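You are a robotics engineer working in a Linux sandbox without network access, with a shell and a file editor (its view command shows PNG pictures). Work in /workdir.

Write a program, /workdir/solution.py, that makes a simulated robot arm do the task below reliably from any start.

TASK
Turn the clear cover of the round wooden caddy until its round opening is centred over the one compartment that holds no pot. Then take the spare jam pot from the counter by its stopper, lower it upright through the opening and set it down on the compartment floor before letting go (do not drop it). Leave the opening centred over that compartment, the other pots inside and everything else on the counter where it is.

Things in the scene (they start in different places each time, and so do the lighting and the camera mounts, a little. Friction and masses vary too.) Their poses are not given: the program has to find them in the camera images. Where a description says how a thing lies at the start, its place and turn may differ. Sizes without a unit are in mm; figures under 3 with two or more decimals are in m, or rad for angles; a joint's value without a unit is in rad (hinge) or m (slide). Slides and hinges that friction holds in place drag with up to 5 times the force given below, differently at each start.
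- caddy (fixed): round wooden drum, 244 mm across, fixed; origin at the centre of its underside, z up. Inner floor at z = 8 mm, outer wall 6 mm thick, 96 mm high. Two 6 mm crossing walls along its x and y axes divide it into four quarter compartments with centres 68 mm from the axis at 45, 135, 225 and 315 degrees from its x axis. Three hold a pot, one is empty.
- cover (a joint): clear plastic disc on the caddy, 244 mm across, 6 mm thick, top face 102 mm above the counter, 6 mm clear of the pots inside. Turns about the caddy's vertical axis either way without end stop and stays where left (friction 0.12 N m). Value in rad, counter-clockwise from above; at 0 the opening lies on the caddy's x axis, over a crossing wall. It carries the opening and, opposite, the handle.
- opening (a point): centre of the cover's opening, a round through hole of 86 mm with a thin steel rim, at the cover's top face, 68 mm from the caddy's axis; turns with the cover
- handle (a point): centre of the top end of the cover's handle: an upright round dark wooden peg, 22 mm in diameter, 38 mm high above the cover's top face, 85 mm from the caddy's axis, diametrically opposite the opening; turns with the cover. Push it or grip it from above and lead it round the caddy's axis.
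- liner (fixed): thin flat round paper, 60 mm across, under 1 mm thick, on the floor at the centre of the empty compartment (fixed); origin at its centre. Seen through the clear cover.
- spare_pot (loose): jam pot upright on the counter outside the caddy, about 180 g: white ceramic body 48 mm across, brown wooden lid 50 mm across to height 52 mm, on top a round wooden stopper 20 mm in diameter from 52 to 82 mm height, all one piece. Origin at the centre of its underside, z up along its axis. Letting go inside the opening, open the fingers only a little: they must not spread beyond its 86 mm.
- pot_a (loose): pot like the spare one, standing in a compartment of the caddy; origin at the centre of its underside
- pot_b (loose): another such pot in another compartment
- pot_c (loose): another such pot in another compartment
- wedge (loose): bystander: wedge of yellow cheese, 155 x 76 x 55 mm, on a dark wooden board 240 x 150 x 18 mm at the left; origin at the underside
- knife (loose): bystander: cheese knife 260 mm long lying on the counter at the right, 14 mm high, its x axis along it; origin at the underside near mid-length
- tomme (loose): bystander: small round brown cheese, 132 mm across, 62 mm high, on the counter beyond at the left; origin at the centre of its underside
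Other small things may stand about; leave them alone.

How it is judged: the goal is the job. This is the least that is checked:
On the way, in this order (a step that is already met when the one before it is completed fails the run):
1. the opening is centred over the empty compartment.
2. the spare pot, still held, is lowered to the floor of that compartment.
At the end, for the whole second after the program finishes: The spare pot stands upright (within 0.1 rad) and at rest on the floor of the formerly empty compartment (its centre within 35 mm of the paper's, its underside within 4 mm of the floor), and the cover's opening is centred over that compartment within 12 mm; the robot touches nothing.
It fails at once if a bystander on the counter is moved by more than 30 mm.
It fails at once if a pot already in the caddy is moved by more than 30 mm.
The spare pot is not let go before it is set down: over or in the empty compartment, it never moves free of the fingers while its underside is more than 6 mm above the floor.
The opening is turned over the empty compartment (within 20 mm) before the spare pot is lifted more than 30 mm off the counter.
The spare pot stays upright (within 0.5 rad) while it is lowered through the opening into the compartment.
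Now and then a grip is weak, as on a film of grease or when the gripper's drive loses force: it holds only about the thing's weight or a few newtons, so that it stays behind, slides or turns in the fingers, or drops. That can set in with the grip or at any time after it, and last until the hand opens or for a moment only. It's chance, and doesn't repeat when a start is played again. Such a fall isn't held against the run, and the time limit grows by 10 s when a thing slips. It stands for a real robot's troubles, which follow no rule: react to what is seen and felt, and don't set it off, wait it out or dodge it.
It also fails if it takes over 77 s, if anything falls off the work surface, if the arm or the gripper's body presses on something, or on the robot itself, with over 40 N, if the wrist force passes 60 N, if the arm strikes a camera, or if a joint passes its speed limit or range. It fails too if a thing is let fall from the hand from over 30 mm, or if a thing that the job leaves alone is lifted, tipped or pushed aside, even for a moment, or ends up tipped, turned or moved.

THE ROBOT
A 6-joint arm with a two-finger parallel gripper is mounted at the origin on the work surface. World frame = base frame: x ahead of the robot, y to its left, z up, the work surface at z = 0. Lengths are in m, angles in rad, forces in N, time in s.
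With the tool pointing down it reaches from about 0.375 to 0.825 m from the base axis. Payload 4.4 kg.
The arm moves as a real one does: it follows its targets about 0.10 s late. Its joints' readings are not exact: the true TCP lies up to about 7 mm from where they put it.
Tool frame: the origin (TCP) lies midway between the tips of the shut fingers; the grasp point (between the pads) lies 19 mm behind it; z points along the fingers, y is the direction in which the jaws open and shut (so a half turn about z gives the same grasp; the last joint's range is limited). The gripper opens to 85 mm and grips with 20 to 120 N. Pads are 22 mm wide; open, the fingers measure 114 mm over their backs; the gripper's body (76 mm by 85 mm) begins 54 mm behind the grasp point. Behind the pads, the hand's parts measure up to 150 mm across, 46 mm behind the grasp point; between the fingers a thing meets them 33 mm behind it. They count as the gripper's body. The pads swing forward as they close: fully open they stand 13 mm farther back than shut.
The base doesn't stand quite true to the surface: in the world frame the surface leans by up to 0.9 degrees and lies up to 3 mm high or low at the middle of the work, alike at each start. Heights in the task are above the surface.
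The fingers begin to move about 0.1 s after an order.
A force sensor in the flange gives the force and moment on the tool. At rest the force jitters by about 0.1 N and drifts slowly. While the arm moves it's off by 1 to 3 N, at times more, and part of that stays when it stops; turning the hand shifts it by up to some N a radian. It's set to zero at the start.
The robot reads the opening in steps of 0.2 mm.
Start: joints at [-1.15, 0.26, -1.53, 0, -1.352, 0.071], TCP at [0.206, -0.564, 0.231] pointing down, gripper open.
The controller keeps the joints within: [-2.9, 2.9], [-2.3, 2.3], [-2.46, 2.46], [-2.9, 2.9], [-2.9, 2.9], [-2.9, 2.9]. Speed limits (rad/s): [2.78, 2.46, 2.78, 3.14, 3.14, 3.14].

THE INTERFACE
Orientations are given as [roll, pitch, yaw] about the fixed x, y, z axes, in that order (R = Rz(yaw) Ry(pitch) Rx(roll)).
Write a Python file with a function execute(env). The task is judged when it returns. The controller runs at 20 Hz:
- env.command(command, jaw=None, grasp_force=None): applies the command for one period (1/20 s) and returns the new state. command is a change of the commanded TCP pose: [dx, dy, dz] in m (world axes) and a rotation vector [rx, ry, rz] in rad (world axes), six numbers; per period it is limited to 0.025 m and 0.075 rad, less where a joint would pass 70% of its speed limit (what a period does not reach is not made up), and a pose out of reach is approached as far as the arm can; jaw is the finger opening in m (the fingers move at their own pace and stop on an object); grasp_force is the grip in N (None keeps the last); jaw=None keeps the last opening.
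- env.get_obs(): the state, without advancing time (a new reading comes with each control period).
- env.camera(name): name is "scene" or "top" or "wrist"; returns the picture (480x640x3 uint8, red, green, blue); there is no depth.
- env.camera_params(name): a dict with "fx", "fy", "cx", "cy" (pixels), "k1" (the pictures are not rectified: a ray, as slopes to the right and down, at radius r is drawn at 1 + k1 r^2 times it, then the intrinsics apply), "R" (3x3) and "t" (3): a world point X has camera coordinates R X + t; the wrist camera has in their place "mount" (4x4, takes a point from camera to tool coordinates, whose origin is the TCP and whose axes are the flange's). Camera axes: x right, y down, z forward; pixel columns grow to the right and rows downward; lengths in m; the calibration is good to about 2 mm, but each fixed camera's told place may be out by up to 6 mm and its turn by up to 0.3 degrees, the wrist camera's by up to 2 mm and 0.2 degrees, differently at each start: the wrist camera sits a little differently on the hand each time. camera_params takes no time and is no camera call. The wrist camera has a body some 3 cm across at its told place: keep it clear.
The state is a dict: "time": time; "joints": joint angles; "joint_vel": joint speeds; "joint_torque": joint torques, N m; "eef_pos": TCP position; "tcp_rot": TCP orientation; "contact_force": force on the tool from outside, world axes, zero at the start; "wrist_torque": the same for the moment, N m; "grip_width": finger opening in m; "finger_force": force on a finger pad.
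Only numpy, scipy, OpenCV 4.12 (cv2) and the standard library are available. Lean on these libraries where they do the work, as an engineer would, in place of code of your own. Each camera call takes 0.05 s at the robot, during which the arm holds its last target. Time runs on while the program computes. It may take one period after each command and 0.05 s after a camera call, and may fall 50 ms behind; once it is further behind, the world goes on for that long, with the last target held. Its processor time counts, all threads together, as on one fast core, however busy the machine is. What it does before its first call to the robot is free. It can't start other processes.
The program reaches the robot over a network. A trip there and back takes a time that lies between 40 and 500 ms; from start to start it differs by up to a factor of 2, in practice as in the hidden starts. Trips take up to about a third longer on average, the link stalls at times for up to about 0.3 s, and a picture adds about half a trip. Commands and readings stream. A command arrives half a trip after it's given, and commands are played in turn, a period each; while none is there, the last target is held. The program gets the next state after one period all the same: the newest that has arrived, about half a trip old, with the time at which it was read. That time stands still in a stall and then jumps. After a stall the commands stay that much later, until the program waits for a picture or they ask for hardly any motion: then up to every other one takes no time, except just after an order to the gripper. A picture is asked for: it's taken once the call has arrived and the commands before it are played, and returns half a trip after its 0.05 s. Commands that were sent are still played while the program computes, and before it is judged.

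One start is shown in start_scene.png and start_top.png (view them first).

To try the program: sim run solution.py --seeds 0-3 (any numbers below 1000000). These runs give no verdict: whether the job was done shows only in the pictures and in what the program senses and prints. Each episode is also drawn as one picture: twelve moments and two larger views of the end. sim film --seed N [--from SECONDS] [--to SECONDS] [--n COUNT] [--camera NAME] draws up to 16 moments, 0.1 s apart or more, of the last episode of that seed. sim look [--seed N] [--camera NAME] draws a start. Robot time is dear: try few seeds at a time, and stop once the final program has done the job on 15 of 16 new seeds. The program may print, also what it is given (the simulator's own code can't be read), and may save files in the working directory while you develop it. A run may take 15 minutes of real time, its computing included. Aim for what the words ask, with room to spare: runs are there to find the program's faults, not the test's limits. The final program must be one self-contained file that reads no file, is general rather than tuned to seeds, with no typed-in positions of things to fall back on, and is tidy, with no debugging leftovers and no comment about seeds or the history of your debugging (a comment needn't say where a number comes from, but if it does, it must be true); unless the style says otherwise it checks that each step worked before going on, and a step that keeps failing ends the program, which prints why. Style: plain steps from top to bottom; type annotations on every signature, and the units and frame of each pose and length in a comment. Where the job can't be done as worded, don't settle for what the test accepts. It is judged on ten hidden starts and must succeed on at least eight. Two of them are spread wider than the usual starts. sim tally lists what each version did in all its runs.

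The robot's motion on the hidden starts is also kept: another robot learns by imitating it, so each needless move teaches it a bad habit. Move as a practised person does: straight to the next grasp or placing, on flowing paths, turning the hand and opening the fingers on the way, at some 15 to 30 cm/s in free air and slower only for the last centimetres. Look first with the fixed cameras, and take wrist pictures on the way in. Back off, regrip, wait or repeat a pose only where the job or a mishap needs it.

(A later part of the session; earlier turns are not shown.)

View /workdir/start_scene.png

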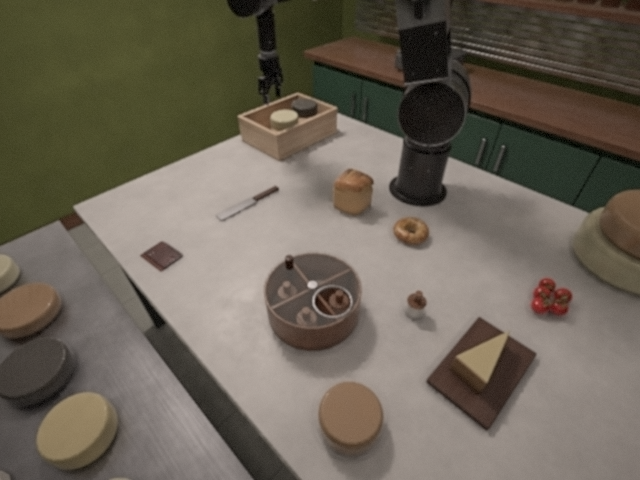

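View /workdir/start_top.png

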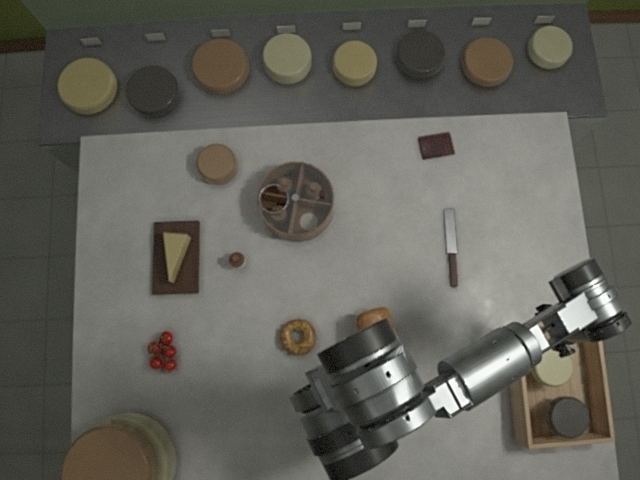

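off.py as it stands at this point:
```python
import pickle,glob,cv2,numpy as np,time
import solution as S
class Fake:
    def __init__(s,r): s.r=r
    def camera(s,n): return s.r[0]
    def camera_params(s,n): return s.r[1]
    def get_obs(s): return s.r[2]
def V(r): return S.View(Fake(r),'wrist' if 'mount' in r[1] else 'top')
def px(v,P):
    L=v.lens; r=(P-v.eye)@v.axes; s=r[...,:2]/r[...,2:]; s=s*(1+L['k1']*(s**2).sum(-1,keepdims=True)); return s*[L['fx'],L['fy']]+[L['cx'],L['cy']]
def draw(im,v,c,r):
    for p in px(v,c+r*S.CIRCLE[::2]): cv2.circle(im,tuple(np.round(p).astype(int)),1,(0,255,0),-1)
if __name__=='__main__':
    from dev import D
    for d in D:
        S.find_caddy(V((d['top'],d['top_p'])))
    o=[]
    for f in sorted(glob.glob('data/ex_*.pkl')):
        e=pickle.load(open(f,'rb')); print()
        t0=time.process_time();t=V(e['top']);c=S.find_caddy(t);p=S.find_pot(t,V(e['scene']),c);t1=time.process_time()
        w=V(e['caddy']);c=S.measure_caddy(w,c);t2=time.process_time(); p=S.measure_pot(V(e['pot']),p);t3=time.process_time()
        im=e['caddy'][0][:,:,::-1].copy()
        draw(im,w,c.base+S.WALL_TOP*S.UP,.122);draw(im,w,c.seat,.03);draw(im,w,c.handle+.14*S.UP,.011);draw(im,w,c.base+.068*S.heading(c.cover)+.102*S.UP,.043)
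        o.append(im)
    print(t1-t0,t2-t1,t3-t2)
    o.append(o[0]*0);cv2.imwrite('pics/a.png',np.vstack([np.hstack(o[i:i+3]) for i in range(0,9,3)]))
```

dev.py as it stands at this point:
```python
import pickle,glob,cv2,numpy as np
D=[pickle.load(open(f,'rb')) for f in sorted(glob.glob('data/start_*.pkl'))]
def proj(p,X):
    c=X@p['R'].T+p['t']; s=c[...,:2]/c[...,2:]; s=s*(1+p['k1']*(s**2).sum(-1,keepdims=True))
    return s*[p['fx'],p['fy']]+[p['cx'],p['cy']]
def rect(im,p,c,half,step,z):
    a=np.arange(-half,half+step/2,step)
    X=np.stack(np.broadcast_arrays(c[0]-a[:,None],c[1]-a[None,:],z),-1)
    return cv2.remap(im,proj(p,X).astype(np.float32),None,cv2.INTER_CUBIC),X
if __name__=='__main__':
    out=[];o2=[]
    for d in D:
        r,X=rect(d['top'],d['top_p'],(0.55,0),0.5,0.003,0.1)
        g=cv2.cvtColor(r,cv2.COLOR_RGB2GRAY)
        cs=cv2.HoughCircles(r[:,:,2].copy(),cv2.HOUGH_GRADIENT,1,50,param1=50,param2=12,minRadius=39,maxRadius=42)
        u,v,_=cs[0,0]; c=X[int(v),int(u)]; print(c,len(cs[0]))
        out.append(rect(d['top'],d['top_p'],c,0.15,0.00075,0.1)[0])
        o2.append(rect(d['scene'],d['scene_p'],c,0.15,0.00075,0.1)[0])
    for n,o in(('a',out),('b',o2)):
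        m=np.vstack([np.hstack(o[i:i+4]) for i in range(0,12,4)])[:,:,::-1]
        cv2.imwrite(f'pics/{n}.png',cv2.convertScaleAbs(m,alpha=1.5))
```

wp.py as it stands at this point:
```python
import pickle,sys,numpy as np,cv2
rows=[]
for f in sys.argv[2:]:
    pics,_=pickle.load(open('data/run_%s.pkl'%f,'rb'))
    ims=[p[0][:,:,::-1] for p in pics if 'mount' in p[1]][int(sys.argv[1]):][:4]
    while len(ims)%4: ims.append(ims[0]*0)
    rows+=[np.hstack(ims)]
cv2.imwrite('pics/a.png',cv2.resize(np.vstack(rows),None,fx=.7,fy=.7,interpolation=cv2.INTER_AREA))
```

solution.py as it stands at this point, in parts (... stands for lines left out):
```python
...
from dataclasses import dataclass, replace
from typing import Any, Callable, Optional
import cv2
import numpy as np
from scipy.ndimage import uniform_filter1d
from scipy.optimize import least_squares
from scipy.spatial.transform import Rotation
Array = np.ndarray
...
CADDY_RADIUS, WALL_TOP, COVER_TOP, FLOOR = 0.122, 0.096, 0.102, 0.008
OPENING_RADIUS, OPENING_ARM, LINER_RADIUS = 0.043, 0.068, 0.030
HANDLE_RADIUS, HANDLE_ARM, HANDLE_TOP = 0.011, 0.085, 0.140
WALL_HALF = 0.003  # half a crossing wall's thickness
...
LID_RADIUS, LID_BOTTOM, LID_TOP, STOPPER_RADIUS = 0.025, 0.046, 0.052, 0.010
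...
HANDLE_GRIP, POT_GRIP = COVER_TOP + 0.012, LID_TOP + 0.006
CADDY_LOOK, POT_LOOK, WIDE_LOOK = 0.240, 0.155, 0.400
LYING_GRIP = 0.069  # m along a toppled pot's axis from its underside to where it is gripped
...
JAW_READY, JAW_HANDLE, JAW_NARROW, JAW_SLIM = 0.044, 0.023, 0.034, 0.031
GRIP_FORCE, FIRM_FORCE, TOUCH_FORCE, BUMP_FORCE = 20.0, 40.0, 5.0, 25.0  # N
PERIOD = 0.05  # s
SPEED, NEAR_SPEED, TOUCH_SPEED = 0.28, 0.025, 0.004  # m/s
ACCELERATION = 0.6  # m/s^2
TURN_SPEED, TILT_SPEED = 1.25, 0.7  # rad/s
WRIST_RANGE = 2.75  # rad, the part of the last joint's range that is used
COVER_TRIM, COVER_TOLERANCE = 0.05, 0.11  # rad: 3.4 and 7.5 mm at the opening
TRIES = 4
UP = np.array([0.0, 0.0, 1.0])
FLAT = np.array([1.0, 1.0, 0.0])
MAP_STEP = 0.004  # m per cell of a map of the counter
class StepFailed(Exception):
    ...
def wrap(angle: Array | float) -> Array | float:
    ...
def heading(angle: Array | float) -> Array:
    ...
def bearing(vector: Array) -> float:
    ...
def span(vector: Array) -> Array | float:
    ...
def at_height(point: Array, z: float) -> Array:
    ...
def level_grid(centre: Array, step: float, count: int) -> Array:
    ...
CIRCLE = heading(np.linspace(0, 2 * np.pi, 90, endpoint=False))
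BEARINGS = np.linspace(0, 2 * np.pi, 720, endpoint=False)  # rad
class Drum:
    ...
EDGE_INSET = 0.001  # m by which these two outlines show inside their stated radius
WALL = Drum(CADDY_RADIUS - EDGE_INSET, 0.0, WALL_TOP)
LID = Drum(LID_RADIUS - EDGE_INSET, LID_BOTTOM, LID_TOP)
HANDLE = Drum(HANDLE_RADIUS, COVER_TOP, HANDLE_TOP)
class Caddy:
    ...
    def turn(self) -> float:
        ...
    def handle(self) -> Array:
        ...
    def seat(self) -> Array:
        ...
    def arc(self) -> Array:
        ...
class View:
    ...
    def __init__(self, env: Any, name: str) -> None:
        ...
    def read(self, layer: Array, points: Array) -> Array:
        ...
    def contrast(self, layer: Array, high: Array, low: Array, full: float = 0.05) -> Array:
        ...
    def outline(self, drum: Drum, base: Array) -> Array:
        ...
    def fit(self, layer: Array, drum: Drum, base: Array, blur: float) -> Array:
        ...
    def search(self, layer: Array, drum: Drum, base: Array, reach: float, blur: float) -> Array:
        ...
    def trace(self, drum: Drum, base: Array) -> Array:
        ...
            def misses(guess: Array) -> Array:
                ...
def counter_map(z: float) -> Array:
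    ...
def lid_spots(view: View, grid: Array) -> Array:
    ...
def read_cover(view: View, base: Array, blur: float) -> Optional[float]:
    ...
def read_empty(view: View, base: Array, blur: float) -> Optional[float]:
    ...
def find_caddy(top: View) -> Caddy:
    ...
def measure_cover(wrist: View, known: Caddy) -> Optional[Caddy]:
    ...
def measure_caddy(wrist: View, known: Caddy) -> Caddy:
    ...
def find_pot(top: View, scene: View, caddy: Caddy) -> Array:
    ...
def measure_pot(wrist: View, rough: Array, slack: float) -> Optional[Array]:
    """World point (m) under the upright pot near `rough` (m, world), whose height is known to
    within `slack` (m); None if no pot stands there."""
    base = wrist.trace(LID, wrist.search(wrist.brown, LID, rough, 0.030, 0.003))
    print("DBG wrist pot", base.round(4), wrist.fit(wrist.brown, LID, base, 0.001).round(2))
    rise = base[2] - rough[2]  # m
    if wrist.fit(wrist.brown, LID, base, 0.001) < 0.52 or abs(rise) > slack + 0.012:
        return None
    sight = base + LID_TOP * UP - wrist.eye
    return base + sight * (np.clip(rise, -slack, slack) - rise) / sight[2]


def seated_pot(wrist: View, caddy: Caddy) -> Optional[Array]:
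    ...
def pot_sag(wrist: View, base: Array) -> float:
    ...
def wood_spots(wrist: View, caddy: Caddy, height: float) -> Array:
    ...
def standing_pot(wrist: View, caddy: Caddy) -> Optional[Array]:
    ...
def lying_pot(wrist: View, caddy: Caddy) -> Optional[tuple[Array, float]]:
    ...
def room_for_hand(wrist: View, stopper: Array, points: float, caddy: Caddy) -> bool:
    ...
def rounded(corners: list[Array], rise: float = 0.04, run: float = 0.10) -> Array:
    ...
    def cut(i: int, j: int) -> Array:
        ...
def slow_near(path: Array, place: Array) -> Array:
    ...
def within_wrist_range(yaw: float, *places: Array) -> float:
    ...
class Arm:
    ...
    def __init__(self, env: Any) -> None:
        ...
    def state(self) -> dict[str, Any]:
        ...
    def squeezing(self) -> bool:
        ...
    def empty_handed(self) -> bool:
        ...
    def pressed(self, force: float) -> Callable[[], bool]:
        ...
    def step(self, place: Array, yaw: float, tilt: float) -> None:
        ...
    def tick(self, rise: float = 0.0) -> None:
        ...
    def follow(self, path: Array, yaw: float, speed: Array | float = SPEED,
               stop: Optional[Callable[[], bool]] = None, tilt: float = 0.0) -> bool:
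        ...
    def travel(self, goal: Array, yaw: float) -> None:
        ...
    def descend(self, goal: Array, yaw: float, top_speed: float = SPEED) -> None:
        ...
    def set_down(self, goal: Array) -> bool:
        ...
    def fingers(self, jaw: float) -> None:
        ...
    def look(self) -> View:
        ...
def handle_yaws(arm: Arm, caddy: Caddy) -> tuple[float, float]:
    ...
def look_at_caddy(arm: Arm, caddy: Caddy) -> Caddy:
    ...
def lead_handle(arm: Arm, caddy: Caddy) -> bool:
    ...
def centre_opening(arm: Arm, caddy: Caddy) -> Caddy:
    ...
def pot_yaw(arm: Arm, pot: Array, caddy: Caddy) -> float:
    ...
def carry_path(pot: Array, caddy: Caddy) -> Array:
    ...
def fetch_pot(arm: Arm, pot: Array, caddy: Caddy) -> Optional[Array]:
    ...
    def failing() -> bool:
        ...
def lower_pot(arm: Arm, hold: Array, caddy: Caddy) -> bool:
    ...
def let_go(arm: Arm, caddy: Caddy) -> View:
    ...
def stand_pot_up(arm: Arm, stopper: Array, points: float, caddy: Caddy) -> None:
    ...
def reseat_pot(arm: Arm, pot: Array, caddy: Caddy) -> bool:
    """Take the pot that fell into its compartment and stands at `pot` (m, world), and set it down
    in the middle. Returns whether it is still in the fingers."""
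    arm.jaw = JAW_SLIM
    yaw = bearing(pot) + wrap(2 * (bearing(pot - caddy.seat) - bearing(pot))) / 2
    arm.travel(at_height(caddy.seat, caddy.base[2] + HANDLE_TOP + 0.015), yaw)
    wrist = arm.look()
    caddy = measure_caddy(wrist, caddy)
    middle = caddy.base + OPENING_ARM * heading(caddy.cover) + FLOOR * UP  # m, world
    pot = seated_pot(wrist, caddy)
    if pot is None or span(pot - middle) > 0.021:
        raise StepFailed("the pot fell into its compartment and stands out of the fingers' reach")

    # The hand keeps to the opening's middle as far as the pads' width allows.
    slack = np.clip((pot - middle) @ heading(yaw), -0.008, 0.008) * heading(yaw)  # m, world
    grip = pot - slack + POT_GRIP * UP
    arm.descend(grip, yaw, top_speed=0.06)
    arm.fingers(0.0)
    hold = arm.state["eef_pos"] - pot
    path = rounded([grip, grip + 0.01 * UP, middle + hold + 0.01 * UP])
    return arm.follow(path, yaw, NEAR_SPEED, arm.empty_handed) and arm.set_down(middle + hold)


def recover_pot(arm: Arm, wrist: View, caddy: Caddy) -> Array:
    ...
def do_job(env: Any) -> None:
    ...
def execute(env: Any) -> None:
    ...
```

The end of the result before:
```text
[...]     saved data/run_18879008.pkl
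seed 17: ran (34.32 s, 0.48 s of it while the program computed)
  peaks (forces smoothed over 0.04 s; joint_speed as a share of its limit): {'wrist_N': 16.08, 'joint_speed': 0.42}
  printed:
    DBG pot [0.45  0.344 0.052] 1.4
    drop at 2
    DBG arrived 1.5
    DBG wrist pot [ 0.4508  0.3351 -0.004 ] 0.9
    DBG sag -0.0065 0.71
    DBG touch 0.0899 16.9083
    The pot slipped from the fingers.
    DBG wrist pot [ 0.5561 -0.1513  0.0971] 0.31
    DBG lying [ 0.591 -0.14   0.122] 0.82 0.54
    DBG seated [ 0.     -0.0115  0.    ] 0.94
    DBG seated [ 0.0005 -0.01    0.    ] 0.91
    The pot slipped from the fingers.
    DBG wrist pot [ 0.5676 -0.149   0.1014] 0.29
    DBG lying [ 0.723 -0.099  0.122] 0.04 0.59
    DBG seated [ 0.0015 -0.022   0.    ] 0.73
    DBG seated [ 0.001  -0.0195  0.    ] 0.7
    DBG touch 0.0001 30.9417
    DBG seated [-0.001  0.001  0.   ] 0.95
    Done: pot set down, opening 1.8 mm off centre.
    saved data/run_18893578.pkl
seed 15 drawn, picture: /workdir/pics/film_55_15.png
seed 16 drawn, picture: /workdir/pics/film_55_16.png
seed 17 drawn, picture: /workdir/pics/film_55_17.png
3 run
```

```bash
cd /workdir; python3 - <<'E'
s=open('solution.py').read()
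def rep(a,b):
    global s
    assert a in s,a
    s=s.replace(a,b)
rep("< 0.52 or abs(rise)","< 0.6 or abs(rise)")
rep('''    # The hand keeps to the opening's middle as far as the pads' width allows.
    slack = np.clip((pot - middle) @ heading(yaw), -0.008, 0.008) * heading(yaw)  # m, world
    grip = pot - slack + POT_GRIP * UP
''','''    # The fingers go only as far off centre as the rim allows; the pads' width covers the rest.
    off = (pot - middle) @ heading(yaw)  # m
    grip = pot + (np.clip(off, -0.012, 0.012) - off) * heading(yaw) + POT_GRIP * UP  # m, world
''')
open('dbg.py','w').write(s)
s=''.join(l for l in s.splitlines(True) if '"DBG' not in l)
open('solution.py','w').write(s)
E
awk 'length>100{print FILENAME": "FNR}' solution.py; wc -l solution.py; sed -n '15,45p;195,800p' solution.py
```

```text
solution.py: 717
788 solution.py

Array = np.ndarray

# Caddy (m): radii, distances from its axis, heights above its underside.
CADDY_RADIUS, WALL_TOP, COVER_TOP, FLOOR = 0.122, 0.096, 0.102, 0.008
OPENING_RADIUS, OPENING_ARM, LINER_RADIUS = 0.043, 0.068, 0.030
HANDLE_RADIUS, HANDLE_ARM, HANDLE_TOP = 0.011, 0.085, 0.140
WALL_HALF = 0.003  # half a crossing wall's thickness
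# Pot (m): radii, heights above its underside.
LID_RADIUS, LID_BOTTOM, LID_TOP, STOPPER_RADIUS = 0.025, 0.046, 0.052, 0.010

# TCP heights (m) above the underside of the thing that is gripped or looked at.
HANDLE_GRIP, POT_GRIP = COVER_TOP + 0.012, LID_TOP + 0.006
CADDY_LOOK, POT_LOOK, WIDE_LOOK = 0.240, 0.155, 0.400
LYING_GRIP = 0.069  # m along a toppled pot's axis from its underside to where it is gripped
# Finger openings (m): on the way in, round the handle, leaving and entering the cover's opening.
JAW_READY, JAW_HANDLE, JAW_NARROW, JAW_SLIM = 0.044, 0.023, 0.034, 0.031
GRIP_FORCE, FIRM_FORCE, TOUCH_FORCE, BUMP_FORCE = 20.0, 40.0, 5.0, 25.0  # N

PERIOD = 0.05  # s
SPEED, NEAR_SPEED, TOUCH_SPEED = 0.28, 0.025, 0.004  # m/s
ACCELERATION = 0.6  # m/s^2
TURN_SPEED, TILT_SPEED = 1.25, 0.7  # rad/s
WRIST_RANGE = 2.75  # rad, the part of the last joint's range that is used
COVER_TRIM, COVER_TOLERANCE = 0.05, 0.11  # rad: 3.4 and 7.5 mm at the opening
TRIES = 4

UP = np.array([0.0, 0.0, 1.0])
FLAT = np.array([1.0, 1.0, 0.0])
MAP_STEP = 0.004  # m per cell of a map of the counter

                break
            weights = falls[seen, :, None].clip(min=1e-6) ** 3
            edge = (weights * lines[seen]).sum(axis=1) / weights.sum(axis=1)
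            rays, heights = edge - self.eye, edge[:, 2] - base[2]

            def misses(guess: Array) -> Array:
                hits = self.eye + rays * ((guess[2] + heights - self.eye[2]) / rays[:, 2])[:, None]
                return span(hits - guess) - drum.radius

            base = least_squares(misses, base, loss="cauchy", f_scale=0.0005, max_nfev=20).x
        return base


def counter_map(z: float) -> Array:
    """A grid of world points (m) at height z (m) over all that the arm reaches ahead of it."""
    x, y = np.meshgrid(np.arange(0.15, 0.95, MAP_STEP), np.arange(-0.7, 0.7, MAP_STEP),
                       indexing="ij")
    return np.stack([x, y, np.full_like(x, z)], axis=-1)


def lid_spots(view: View, grid: Array) -> Array:
    """How much (-1..1) each point of a counter map looks like a brown spot of a lid's size."""
    offsets = np.arange(-11, 12) * MAP_STEP  # m
    spot = np.clip((LID_RADIUS - np.hypot(*np.meshgrid(offsets, offsets))) / MAP_STEP + 0.5, 0, 1)
    brown = np.nan_to_num(view.read(view.brown, grid)).clip(max=0.25)
    match = cv2.matchTemplate(brown, spot.astype(np.float32), cv2.TM_CCOEFF_NORMED)
    return np.pad(match, len(offsets) // 2)


def read_cover(view: View, base: Array, blur: float) -> Optional[float]:
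    """Bearing (rad) of the opening of the caddy at `base` (m, world), from edges `blur` (m) wide:
    wood is browner through the opening and on the handle than under the cover."""
    out = heading(BEARINGS)[:, None]
    hole = base + OPENING_ARM * out + COVER_TOP * UP
    opening = view.contrast(view.brown, hole + (OPENING_RADIUS - blur) * CIRCLE,
                            hole + (OPENING_RADIUS + blur) * CIRCLE, full=0.15)
    handle = view.fit(view.brown, HANDLE, base - HANDLE_ARM * out, blur)
    fits = uniform_filter1d(opening + 0.5 * handle, 3, mode="wrap")
    return float(BEARINGS[fits.argmax()]) if fits.max() > 0.12 else None


def read_empty(view: View, base: Array, blur: float) -> Optional[float]:
    """Bearing (rad) of the empty compartment of the caddy at `base` (m, world), from edges `blur`
    (m) wide: the pale liner lies midway between the light top edges of the crossing walls."""
    out, side = heading(BEARINGS)[:, None], heading(BEARINGS + np.pi / 2)[:, None]
    paper = base + OPENING_ARM * out + FLOOR * UP
    liner = view.contrast(view.pale, paper + (LINER_RADIUS - blur) * CIRCLE,
                          paper + (LINER_RADIUS + blur) * CIRCLE)
    ridge = base + np.linspace(0.02, 0.11, 30)[:, None] * out + WALL_TOP * UP
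    wall = sum(view.contrast(view.light, ridge + way * max(WALL_HALF - blur, 0) * side,
                             ridge + way * (WALL_HALF + blur) * side) for way in (-1, 1))
    walls = np.mean([np.roll(wall, k * len(BEARINGS) // 8) for k in (1, 3, 5, 7)], axis=0)
    fits = uniform_filter1d(liner + walls, 3, mode="wrap")
    return float(BEARINGS[fits.argmax()]) if fits.max() > 0.6 else None


def find_caddy(top: View) -> Caddy:
    """Find the caddy anywhere on the counter in the top picture."""
    grid = counter_map(COVER_TOP / 2)
    brown = np.nan_to_num(top.read(top.brown, grid))
    wood = np.clip(4000 * (brown - np.median(brown)), 0, 255).astype(np.uint8)
    cells = round(CADDY_RADIUS / MAP_STEP)
    circles = cv2.HoughCircles(wood, cv2.HOUGH_GRADIENT, 1, 8, param1=60, param2=6,
                               minRadius=cells - 2, maxRadius=cells + 3)
    if circles is None:
        raise StepFailed("the top camera shows no caddy")
    bases = np.array([top.search(top.brown, WALL, grid[int(row), int(column)] * FLAT, 0.020, 0.004)
                      for column, row, _ in circles[0, :6]])
    base = bases[top.fit(top.brown, WALL, bases[:, None], 0.004).argmax()]
    cover, empty = read_cover(top, base, 0.004), read_empty(top, base, 0.004)
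    if cover is None or empty is None:
        raise StepFailed("the top camera does not show the opening and the empty compartment")
    return Caddy(base, cover, empty)


def measure_cover(wrist: View, known: Caddy) -> Optional[Caddy]:
    """The caddy with its place and its cover's turn read anew; None if the cover does not show."""
    base = wrist.trace(WALL, wrist.search(wrist.brown, WALL, known.base, 0.030, 0.005))
    cover = read_cover(wrist, base, 0.002)
    return None if cover is None else Caddy(base, cover, known.empty)


def measure_caddy(wrist: View, known: Caddy) -> Caddy:
    """Measure the caddy in a wrist picture from above it."""
    caddy = measure_cover(wrist, known)
    if caddy is None:
        raise StepFailed("the wrist camera does not show the cover's opening")
    empty = read_empty(wrist, caddy.base, 0.002)
    agrees = empty is not None and abs(wrap(empty - known.empty)) < 0.1
    return replace(caddy, empty=empty) if agrees else caddy


def find_pot(top: View, scene: View, caddy: Caddy) -> Array:
    """World point (m) under the spare pot on the counter, from the two fixed cameras."""
    grid = counter_map(LID_TOP)
    match = lid_spots(top, grid) + 0.5 * cv2.dilate(lid_spots(scene, grid), np.ones((9, 9)))
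    match[span(grid - caddy.base) < CADDY_RADIUS + 0.02] = 0
    if match.max() < 0.7:
        raise StepFailed("the fixed cameras show no spare pot")
    return grid.reshape(-1, 3)[match.argmax()] * FLAT


def measure_pot(wrist: View, rough: Array, slack: float) -> Optional[Array]:
    """World point (m) under the upright pot near `rough` (m, world), whose height is known to
    within `slack` (m); None if no pot stands there."""
    base = wrist.trace(LID, wrist.search(wrist.brown, LID, rough, 0.030, 0.003))
    rise = base[2] - rough[2]  # m
    if wrist.fit(wrist.brown, LID, base, 0.001) < 0.6 or abs(rise) > slack + 0.012:
        return None
    sight = base + LID_TOP * UP - wrist.eye
    return base + sight * (np.clip(rise, -slack, slack) - rise) / sight[2]


def seated_pot(wrist: View, caddy: Caddy) -> Optional[Array]:
    """World point (m) under the pot that stands in the spare's compartment; None if none does."""
    base = wrist.search(wrist.warm, LID, caddy.seat, 0.024, 0.002)
    return base if wrist.fit(wrist.warm, LID, base, 0.002) > 0.55 else None


def pot_sag(wrist: View, base: Array) -> float:
    """How far (m) the held pot has slid down from having its underside at `base` (m, world)."""
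    facing = CIRCLE[CIRCLE @ heading(bearing(wrist.eye - base)) > 0.7]
    sags = np.arange(-0.008, 0.026, 0.0005)
    edge = base + (LID.bottom - sags[:, None, None]) * UP + LID.radius * facing
    fits = wrist.contrast(wrist.brown, edge - 0.001 * facing, edge + 0.001 * facing, full=0.1)
    return max(float(sags[fits.argmax()]), 0.0)


def wood_spots(wrist: View, caddy: Caddy, height: float) -> Array:
    """World points (n, 3; m) at which small wooden things show, taken to be `height` (m) above
    the counter or the cover."""
    spots = []
    for level in (0.0, COVER_TOP):
        grid = counter_map(caddy.base[2] + level + height)
        brown = np.nan_to_num(wrist.read(wrist.brown, grid))
        small = cv2.morphologyEx(brown, cv2.MORPH_TOPHAT, np.ones((17, 17))) > 0.05
        small &= cv2.dilate(brown, np.ones((5, 5))) < 0.4  # anything redder is not wood
        spots.append(grid[small & ((span(grid - caddy.base) < CADDY_RADIUS) == (level > 0))])
    return np.vstack(spots)


def standing_pot(wrist: View, caddy: Caddy) -> Optional[Array]:
    """World point (m) under the pot if it is seen upright on the counter or the cover."""
    bases = wood_spots(wrist, caddy, LID_TOP) - LID_TOP * UP
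    if len(bases) == 0:
        return None
    base = bases[wrist.fit(wrist.brown, LID, bases[:, None], 0.003).argmax()]
    on_cover = span(base - caddy.base) < CADDY_RADIUS
    return measure_pot(wrist, base, 0.0 if on_cover else 0.020)


def lying_pot(wrist: View, caddy: Caddy) -> Optional[tuple[Array, float]]:
    """If the pot is seen on its side: the point (m, world) at which to grip its stopper and the
    bearing (rad) in which the stopper points."""
    # Points on and beside the wood (m; from the grip point: along the axis, across it, up).
    ring = [(0.024 * np.sin(a), 0.024 * np.cos(a)) for a in np.linspace(-1.1, 1.1, 9)]
    sides = [(along, way) for along in (0.0, 0.004, 0.008, 0.011) for way in (-1, 1)]
    wood = np.array([(-0.020, *point) for point in ring] + [(a, 0.008 * w, 0) for a, w in sides]
                    + [(0.012, across, 0) for across in (-0.005, 0, 0.005)])
    bare = np.array([(-0.028, *point) for point in ring] + [(a, 0.013 * w, 0) for a, w in sides]
                    + [(0.019, across, 0) for across in (-0.005, 0, 0.005)])

    places, angles = wood_spots(wrist, caddy, LID_RADIUS), BEARINGS[::20]
    if len(places) == 0:
        return None
    for _ in range(2):
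        frames = Rotation.from_rotvec(angles[:, None] * UP).as_matrix()
        fits = np.array([wrist.contrast(wrist.brown, places[:, None] + wood @ frame.T,
                                        places[:, None] + bare @ frame.T, full=0.08)
                         for frame in frames])
        i, j = np.unravel_index(fits.argmax(), fits.shape)
        stopper, points = places[j], float(angles[i])
        places, angles = level_grid(stopper, 0.001, 5), points + np.linspace(-0.2, 0.2, 21)
    return (stopper, points) if fits.max() > 0.7 else None


def room_for_hand(wrist: View, stopper: Array, points: float, caddy: Caddy) -> bool:
    """Whether the hand fits round a stopper that lies at `stopper` (m, world) and points along
    the bearing `points` (rad)."""
    if span(stopper - caddy.base) < CADDY_RADIUS:
        return span(stopper - caddy.handle) > 0.055
    sideways = np.outer([-0.055, -0.04, -0.03, 0.03, 0.04, 0.055], heading(points + np.pi / 2))
    beside = stopper + 0.03 * UP + sideways  # m, world
    bare = np.nanmax(wrist.read(wrist.warm, beside)) < np.median(wrist.warm) + 0.06
    return bare and span(stopper - caddy.base) > CADDY_RADIUS + 0.06


# ---------------------------------------------------------------- moving

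def rounded(corners: list[Array], rise: float = 0.04, run: float = 0.10) -> Array:
    """Dense world points (m) along the corners, each cut by a curve that takes up to `rise` (m)
    of an upright leg and up to `run` (m) of any other."""
    t = np.linspace(0, 1, 40, endpoint=False)[:, None]

    def cut(i: int, j: int) -> Array:
        leg = corners[j] - corners[i]
        length = rise if span(leg) < 0.2 * abs(leg[2]) else run
        share = 1.0 if j in (0, len(corners) - 1) else 0.5
        return corners[i] + leg * min(share, length / (np.linalg.norm(leg) + 1e-9))

    pieces, last = [], corners[0]
    for i in range(1, len(corners) - 1):
        start, end = cut(i, i - 1), cut(i, i + 1)
        pieces += [last + t * (start - last),
                   (1 - t) ** 2 * start + 2 * t * (1 - t) * corners[i] + t ** 2 * end]
        last = end
    return np.vstack(pieces + [last + t * (corners[-1] - last), corners[-1]])


def slow_near(path: Array, place: Array) -> Array:
    """Speeds (m/s) for a path of world points (m) that fall off close to `place` (m, world)."""
    return np.minimum(NEAR_SPEED + 4.0 * np.linalg.norm(path - place, axis=1), SPEED)


def within_wrist_range(yaw: float, *places: Array) -> float:
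    """The yaw (rad) nearest to `yaw` that the last joint allows at all the world points (m)."""
    bearings = [bearing(place) for place in places]
    return float(np.clip(yaw, max(bearings) - WRIST_RANGE, min(bearings) + WRIST_RANGE))


class Arm:
    """The arm, with its tool pointing down unless it is tilted."""

    def __init__(self, env: Any) -> None:
        self.env = env
        self.place = np.array(self.state["eef_pos"])  # m, world: commanded TCP
        self.yaw = float(self.state["tcp_rot"][2])  # rad: commanded bearing of tool x
        self.tilt = 0.0  # rad: commanded pitch
        self.jaw = JAW_READY  # m: commanded finger opening
        self.force = GRIP_FORCE  # N: commanded grip

    @property
    def state(self) -> dict[str, Any]:
        return self.env.get_obs()

    def squeezing(self) -> bool:
        return self.state["finger_force"] > 0.7 * self.force

    def empty_handed(self) -> bool:
        return self.state["grip_width"] < 1.4 * STOPPER_RADIUS

    def pressed(self, force: float) -> Callable[[], bool]:
        """A test of whether the wrist force has changed by more than `force` (N) from now."""
        before = np.array(self.state["contact_force"])
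        return lambda: bool(np.linalg.norm(self.state["contact_force"] - before) > force)

    def step(self, place: Array, yaw: float, tilt: float) -> None:
        """Command a nearby TCP place (m, world), yaw and tilt (rad) for one period."""
        now, then = Rotation.from_euler("yz", [[self.tilt, self.yaw], [tilt, yaw]])
        self.env.command(np.r_[place - self.place, (then * now.inv()).as_rotvec()],
                         jaw=self.jaw, grasp_force=self.force)
        self.place, self.yaw, self.tilt = place, yaw, tilt

    def tick(self, rise: float = 0.0) -> None:
        """Keep the target for one period, or raise it by `rise` (m)."""
        self.step(self.place + rise * UP, self.yaw, self.tilt)

    def follow(self, path: Array, yaw: float, speed: Array | float = SPEED,
               stop: Optional[Callable[[], bool]] = None, tilt: float = 0.0) -> bool:
        """Glide along dense world points (m) at up to `speed` (m/s, one value or one per point),
< truncated lines 294-316 >
..."
        yaw = within_wrist_range(yaw, goal)
        if self.place[2] > HANDLE_TOP:
            self.follow(rounded([self.place, goal]), yaw)
        else:
            path = rounded([self.place, at_height(self.place, HANDLE_TOP + 0.05), goal])
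            self.follow(path, yaw, slow_near(path, path[0]))

    def descend(self, goal: Array, yaw: float, top_speed: float = SPEED) -> None:
        """Bring the open fingers down from above to a TCP place (m, world) and yaw (rad), at up
        to `top_speed` (m/s)."""
        path = rounded([self.place, goal + 0.07 * UP, goal], rise=0.03)
        speed = np.minimum(slow_near(path, goal), top_speed)
        if not self.follow(path, yaw, speed, self.pressed(BUMP_FORCE)):
            self.follow(rounded([self.place, self.place + 0.05 * UP]), self.yaw)
            raise StepFailed("the fingers met something on the way down")

    def set_down(self, goal: Array) -> bool:
        """Lower the held pot until it is felt to touch, which is expected with the TCP at `goal`
        (m, world). Returns whether it is still in the fingers."""
        path = rounded([self.place, goal + 0.004 * UP])
        speed = np.clip(4.0 * (path[:, 2] - goal[2]), TOUCH_SPEED, 0.16)  # m/s
        bumped = self.pressed(BUMP_FORCE / 2)
        self.follow(path, self.yaw, speed, lambda: bumped() or self.empty_handed(), self.tilt)

        # Creep on, but only on fresh force readings: the link may stall.
        touched, last_reading = self.pressed(TOUCH_FORCE), None
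        while not (touched() or bumped() or self.empty_handed() or self.place[2] < goal[2] - 0.04):
            fresh, last_reading = self.state["time"] != last_reading, self.state["time"]
            self.tick(-TOUCH_SPEED * PERIOD if fresh else 0.0)
        self.tick(min(self.state["eef_pos"][2] - self.place[2], 0.02))  # stop pressing
        if self.empty_handed():
            return False
        if abs(self.place[2] - goal[2]) > 0.035:
            raise StepFailed("the pot did not touch down where it should")
        return True

    def fingers(self, jaw: float) -> None:
        """Move the fingers to an opening (m), or until they close on something."""
        closing, contacts = jaw < self.jaw, 0
        self.jaw = jaw
        deadline = self.state["time"] + 1.5
        while self.state["time"] < deadline and abs(self.state["grip_width"] - jaw) > 0.002:
            self.tick()
            contacts += self.state["finger_force"] > 1.0
            if closing and (self.squeezing() or contacts > 4):
                break

    def look(self) -> View:
        """A wrist picture, once the arm has caught up with its target."""
        self.tick()
        self.tick()
        return View(self.env, "wrist")


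# ---------------------------------------------------------------- the cover

def handle_yaws(arm: Arm, caddy: Caddy) -> tuple[float, float]:
    """Yaws (rad) for the start and the end of the turn that keep the pads facing along the
    handle's way, as far as the last joint allows and with the least turning beforehand."""
    choices = []
    for yaw in wrap(caddy.cover) + np.pi * np.arange(-2, 3):
        first = within_wrist_range(yaw, caddy.arc[0])
        last = within_wrist_range(yaw + caddy.turn, caddy.arc[-1])
        skew = abs(first - yaw) + abs(last - yaw - caddy.turn)
        choices.append((15 * skew + abs(first - arm.yaw), first, last))
    return min(choices)[1:]


def look_at_caddy(arm: Arm, caddy: Caddy) -> Caddy:
    """Come in over the caddy, the hand turned for the handle, and measure it from there."""
    arm.jaw = JAW_READY
    yaw, _ = handle_yaws(arm, caddy)
    arm.travel(caddy.base - 0.028 * heading(caddy.cover) + CADDY_LOOK * UP, yaw)
    return measure_caddy(arm.look(), caddy)


def lead_handle(arm: Arm, caddy: Caddy) -> bool:
    """Lead the handle round and let go; returns whether it was seen to arrive. The pads hold it
    loosely: squeezing it would strain the stiff arm against the cover's bearing."""
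    first, last = handle_yaws(arm, caddy)
    arm.descend(caddy.arc[0], first)
    arm.fingers(JAW_HANDLE)
    free = arm.follow(caddy.arc, last, stop=arm.pressed(1.5 * BUMP_FORCE))
    seen = measure_cover(arm.look(), caddy) if free else None
    arrived = seen is not None and abs(seen.turn) < 2 * COVER_TOLERANCE
    if arrived and abs(seen.turn) > COVER_TRIM:
        arm.follow(Caddy(caddy.base, caddy.empty, caddy.empty + seen.turn).arc, last)
        arm.tick()
        arm.tick()
    arm.fingers(JAW_READY)
    return arrived


def centre_opening(arm: Arm, caddy: Caddy) -> Caddy:
    """Turn the opening over the spare pot's compartment; returns the caddy as it then is."""
    for _ in range(TRIES):
        caddy = look_at_caddy(arm, caddy)
        if abs(caddy.turn) < COVER_TRIM or lead_handle(arm, caddy):
            return replace(caddy, cover=caddy.empty)
        print("The handle did not arrive.")
    raise StepFailed("the opening does not come over the empty compartment")


# ---------------------------------------------------------------- the pot

def pot_yaw(arm: Arm, pot: Array, caddy: Caddy) -> float:
    """The yaw (rad) nearest the present one at which the fingers have room round the pot at
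    `pot` (m, world): near the caddy's wall or handle they open along it, not towards it."""
    if span(pot - caddy.base) < CADDY_RADIUS:
        towards, play = pot - caddy.handle, 0.3
    else:
        towards = pot - caddy.base
        play = np.interp(span(towards) - CADDY_RADIUS, [0.025, 0.075, 0.085], [0.1, 0.7, np.pi / 2])
    lowest, highest = (within_wrist_range(end, pot, caddy.seat) for end in (-np.inf, np.inf))
    yaws = np.linspace(lowest, highest, 1000)
    yaws = yaws[abs(wrap(2 * (yaws - bearing(towards)))) <= 2 * play]
    return float(yaws[abs(yaws - arm.yaw).argmin()])


def carry_path(pot: Array, caddy: Caddy) -> Array:
    """World points (m) for the pot's underside, from `pot` to above its seat."""
    passes_handle = span(np.linspace(pot, caddy.seat, 100) - caddy.handle).min() < 0.065
    peak = caddy.base[2] + (HANDLE_TOP + 0.03 if passes_handle else COVER_TOP + 0.045)
    above = at_height(caddy.seat, caddy.base[2] + COVER_TOP + 0.028)
    return rounded([pot, at_height(pot, peak), at_height(above, peak), above], rise=0.08)


def fetch_pot(arm: Arm, pot: Array, caddy: Caddy) -> Optional[Array]:
    """Grip the stopper of the pot at `pot` (m, world) and swing it over its seat. Returns the
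    world vector (m) from the pot's underside to the TCP, or None if the pot was lost."""
    arm.jaw = JAW_READY
    path = carry_path(pot, caddy) + POT_GRIP * UP
    arm.descend(path[0], pot_yaw(arm, pot, caddy))

    def failing() -> bool:
        just_off_the_ground = arm.place[2] < path[0, 2] + 0.012
        return arm.empty_handed() or (just_off_the_ground and not arm.squeezing())

    for _ in range(TRIES):
        arm.fingers(0.0)
        hold = arm.state["eef_pos"] - pot
        if arm.follow(path, arm.yaw, slow_near(path, path[0]), failing):
            return hold
        if arm.empty_handed():
            return None
        print("The grip is weak; gripping again.")
        arm.follow(rounded([arm.place, path[0]]), arm.yaw, NEAR_SPEED)
        arm.fingers(JAW_NARROW)
    raise StepFailed("the fingers do not get a firm grip on the stopper")


def lower_pot(arm: Arm, hold: Array, caddy: Caddy) -> bool:
    """Check the opening and how the pot hangs, then set it on its seat; `hold` (m, world) runs
    from its underside to the TCP. Returns whether it is still in the fingers."""
    wrist = arm.look()
    if arm.empty_handed():
        return False
    seen = measure_cover(wrist, caddy)
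    if seen is None or abs(seen.turn) > 2 * COVER_TOLERANCE:
        raise StepFailed("the opening is no longer seen over the empty compartment")
    return arm.set_down(caddy.seat + hold + pot_sag(wrist, arm.state["eef_pos"] - hold) * UP)


def let_go(arm: Arm, caddy: Caddy) -> View:
    """Open the fingers a little, draw them straight up and look back down."""
    arm.fingers(JAW_NARROW)
    clear = max(caddy.seat[2] + POT_LOOK + 0.02, arm.place[2] + 0.04)  # m, world height
    path = rounded([arm.place, at_height(arm.place, clear)])
    arm.follow(path, arm.yaw, slow_near(path, path[0]))
    return arm.look()


# ---------------------------------------------------------------- after a slip

def stand_pot_up(arm: Arm, stopper: Array, points: float, caddy: Caddy) -> None:
    """Stand the toppled pot on the cover, where the tilted hand is clear of all other things.
    Its stopper lies at `stopper` (m, world) and points along the bearing `points` (rad)."""
    # Grip the stopper from above, after a closer look.
    yaw = bearing(stopper) + wrap(2 * (points - bearing(stopper))) / 2
    high = caddy.base[2] + CADDY_LOOK  # m, world height
    arm.jaw = JAW_READY
    arm.travel(at_height(stopper, max(stopper[2] + 0.1, HANDLE_TOP + 0.03)), yaw)
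    wrist = arm.look()
    seen = lying_pot(wrist, caddy)
    if seen is None or span(seen[0] - stopper) > 0.012:
        return  # it is still rolling
    stopper, points = seen
    if not room_for_hand(wrist, stopper, points, caddy):
        raise StepFailed("the pot has toppled too close to another thing to be gripped")
    arm.descend(stopper - 0.011 * UP, yaw + wrap(2 * (points - yaw)) / 2)
    arm.force = FIRM_FORCE
    arm.fingers(0.0)

    # Choose a spot beside the opening and a side for the hand, both away from the handle.
    choices = [(caddy.base + OPENING_ARM * heading(caddy.cover + beside) + COVER_TOP * UP,
                bearing(caddy.base) + side)
               for beside in (-1.8, 1.8) for side in (-np.pi / 2, np.pi / 2)]
    spot, side = max(choices, key=lambda c: span(c[0] + 0.1 * heading(c[1]) - caddy.handle))
    tilt, yaw = 1.3, side
    if np.cos(points - arm.yaw) > 0:
        tilt, yaw = -tilt, 2 * bearing(caddy.base) - side

    # Tilt until the pot hangs nearly upright, set it on its edge and let it settle.
    tcp_height = LYING_GRIP * np.sin(abs(tilt)) + (LID_RADIUS - 0.011) * np.cos(tilt)  # m
    goal = spot - 0.02 * heading(side) + tcp_height * UP
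    path = rounded([arm.place, at_height(arm.place, high), at_height(goal, high)])
    if (arm.follow(path, yaw, slow_near(path, path[0]), arm.empty_handed)
            and arm.follow(rounded([arm.place, goal + 0.03 * UP]), yaw, tilt=tilt)):
        arm.set_down(goal)
    arm.force = GRIP_FORCE
    arm.fingers(JAW_READY)
    arm.follow(rounded([arm.place, arm.place + 0.04 * UP]), arm.yaw, tilt=arm.tilt)
    arm.follow(rounded([arm.place, at_height(arm.place, high + 0.03)]), arm.yaw)


def reseat_pot(arm: Arm, pot: Array, caddy: Caddy) -> bool:
    """Take the pot that fell into its compartment and stands at `pot` (m, world), and set it down
    in the middle. Returns whether it is still in the fingers."""
    arm.jaw = JAW_SLIM
    yaw = bearing(pot) + wrap(2 * (bearing(pot - caddy.seat) - bearing(pot))) / 2
    arm.travel(at_height(caddy.seat, caddy.base[2] + HANDLE_TOP + 0.015), yaw)
    wrist = arm.look()
    caddy = measure_caddy(wrist, caddy)
    middle = caddy.base + OPENING_ARM * heading(caddy.cover) + FLOOR * UP  # m, world
    pot = seated_pot(wrist, caddy)
    if pot is None or span(pot - middle) > 0.021:
        raise StepFailed("the pot fell into its compartment and stands out of the fingers' reach")

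    # The fingers go only as far off centre as the rim allows; the pads' width covers the rest.
    off = (pot - middle) @ heading(yaw)  # m
    grip = pot + (np.clip(off, -0.012, 0.012) - off) * heading(yaw) + POT_GRIP * UP  # m, world
    arm.descend(grip, yaw, top_speed=0.06)
    arm.fingers(0.0)
    hold = arm.state["eef_pos"] - pot
    path = rounded([grip, grip + 0.01 * UP, middle + hold + 0.01 * UP])
    return arm.follow(path, yaw, NEAR_SPEED, arm.empty_handed) and arm.set_down(middle + hold)


def recover_pot(arm: Arm, wrist: View, caddy: Caddy) -> Array:
    """Find the pot after a slip, standing it up if need be. Returns the world point (m) under it."""
    for _ in range(2 * TRIES):
        if (pot := standing_pot(wrist, caddy)) is not None:
            if span(pot - arm.place) < 0.03 and arm.place[2] > pot[2] + POT_LOOK - 0.01:
                return pot
            arm.travel(pot + (POT_LOOK + 0.02) * UP, pot_yaw(arm, pot, caddy))
        elif (lying := lying_pot(wrist, caddy)) is not None:
            stand_pot_up(arm, *lying, caddy)
        elif (pot := seated_pot(wrist, caddy)) is not None:
            return pot
        elif arm.place[2] < WIDE_LOOK - 0.01:
            behind_fingers = arm.place - 0.12 * heading(arm.yaw)  # m, world
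            arm.travel(at_height(behind_fingers, WIDE_LOOK), arm.yaw)
        else:
            break
        wrist = arm.look()
    raise StepFailed("the slipped pot is not found in a state in which it can be taken")


# ---------------------------------------------------------------- the job

def do_job(env: Any) -> None:
    arm = Arm(env)

    # 1. Find the caddy and the spare pot with the fixed cameras.
    top, scene = View(env, "top"), View(env, "scene")
    caddy = find_caddy(top)
    pot = find_pot(top, scene, caddy)  # m, world: centre of its underside

    # 2. Turn the opening over the empty compartment.
    caddy = centre_opening(arm, caddy)

    # 3. Go on to the pot and measure it on the way in.
    pot = at_height(pot, caddy.base[2])
    arm.travel(pot + POT_LOOK * UP, pot_yaw(arm, pot, caddy))
    pot = measure_pot(arm.look(), pot, 0.008)
    if pot is None:
        raise StepFailed("the wrist camera shows no pot where the fixed cameras saw one")

    # 4. Take the pot, set it down in the compartment and let go. If it slips, take it again.
    for _ in range(TRIES):
        if np.linalg.norm(pot - caddy.seat) < OPENING_RADIUS:
            placed = reseat_pot(arm, pot, caddy)
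        else:
            hold = fetch_pot(arm, pot, caddy)
            placed = hold is not None and lower_pot(arm, hold, caddy)
        wrist = let_go(arm, caddy)
        if placed:
            break
        print("The pot slipped from the fingers.")
        pot = recover_pot(arm, wrist, caddy)
    else:
        raise StepFailed("the pot keeps slipping")

    # 5. Check the cover, putting it right if it has shifted, and the pot.
    caddy = measure_caddy(wrist, caddy)
    seated = seated_pot(wrist, caddy) is not None
    if abs(caddy.turn) > COVER_TOLERANCE:
        caddy = look_at_caddy(arm, centre_opening(arm, caddy))
    if abs(caddy.turn) > COVER_TOLERANCE:
        raise StepFailed("the opening does not stay over the compartment")
    if not seated:
        raise StepFailed("the pot was set down but is not seen standing in the compartment")
    print(f"Done: pot set down, opening {1000 * OPENING_ARM * abs(caddy.turn):.1f} mm off centre.")


def execute(env: Any) -> None:
    cv2.setNumThreads(1)
    try:
        do_job(env)
    except StepFailed as reason:
        print(f"Stopped: {reason}.")
```

```bash
cd /workdir; python3 - <<'E'
for f in('solution.py','dbg.py'):
    s=open(f).read()
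    for a,b in (('"""Find the pot after a slip, standing it up if need be. Returns the world point (m) under it."""','"""World point (m) under the pot after a slip; it is stood up first if it has toppled."""'),
     ("abs(self.place[2] - goal[2]) > 0.035","abs(self.place[2] - goal[2]) > 0.025"),("goal[2] - 0.04)","goal[2] - 0.03)"),
     ("# Finger openings","LYING_DEPTH = 0.011  # m by which the TCP then reaches past that axis\n# Finger openings"),
     ("stopper - 0.011 * UP","stopper - LYING_DEPTH * UP"),("(LID_RADIUS - 0.011)","(LID_RADIUS - LYING_DEPTH)"),
     ("    tilt, yaw = 1.3, side\n","    tilt, yaw = 1.3, side  # rad\n"),("tcp_height * UP\n","tcp_height * UP  # m, world\n"),
     ("else COVER_TOP + 0.045)\n","else COVER_TOP + 0.045)  # m\n"),("COVER_TOP + 0.028)\n","COVER_TOP + 0.028)  # m, world\n"),
     ("carry_path(pot, caddy) + POT_GRIP * UP\n","carry_path(pot, caddy) + POT_GRIP * UP  # m, world: TCP places\n")):
        assert a in s,a
        s=s.replace(a,b)
    open(f,'w').write(s)
E
time (for i in $(seq 200 247); do sim look --seed $i --camera top >/dev/null; done)
cat > t10.py <<'E'
import dbg as S, cv2, numpy as np
from off import Fake,draw
from dev import D
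p=D[0]['top_p']; o=[]
for i in range(200,248):
    im=cv2.imread(f'pics/look_{i}.png'); L=[]; S.print=lambda *a:L.append(float(a[-1]))
    t=S.View(Fake((im[:,:,::-1],p)),'top')
    try: c=S.find_caddy(t)
    except S.StepFailed as e: print(i,e,L); continue
    g=S.counter_map(.052); m=S.lid_spots(t,g); m[S.span(g-c.base)<.142]=0; q=g.reshape(-1,3)[m.argmax()]; b=m.max(); m[S.span(g-q)<.04]=0
    print(i,c.base[:2].round(2),round(np.degrees(c.turn)),np.round(L,2),q[:2].round(2),round(float(b),2),round(float(m.max()),2),S.span(q-c.base).round(3))
    a=np.arange(-.135,.135,.00125); X=np.stack(np.broadcast_arrays(c.base[0]-a[:,None],c.base[1]-a[None,:],.1),-1)
    from off import px
    r=cv2.convertScaleAbs(cv2.remap(im,px(t,X).astype(np.float32),None,2),alpha=1.5)
    for ang,col in((c.cover,(0,255,0)),(c.empty,(255,0,0))): cv2.circle(r,(int(108-54*np.sin(ang)),int(108-54*np.cos(ang))),4,col,-1)
    o.append(r)
while len(o)<48:o.append(o[0]*0)
cv2.imwrite('pics/a.png',np.vstack([np.hstack(o[i:i+8]) for i in range(0,48,8)]))
E
python3 t10.py
```

View /workdir/pics/a.png

```text

real	1m40.748s
user	0m1.445s
sys	0m0.283s
[ WARN:0@0.330] global loadsave.cpp:275 findDecoder imread_('pics/look_200.png'): can't open/read file: check file path/integrity
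Traceback (most recent call last):
  File "/workdir/t10.py", line 7, in <module>
    t=S.View(Fake((im[:,:,::-1],p)),'top')
                   ~~^^^^^^^^^^
TypeError: 'NoneType' object is not subscriptable
```

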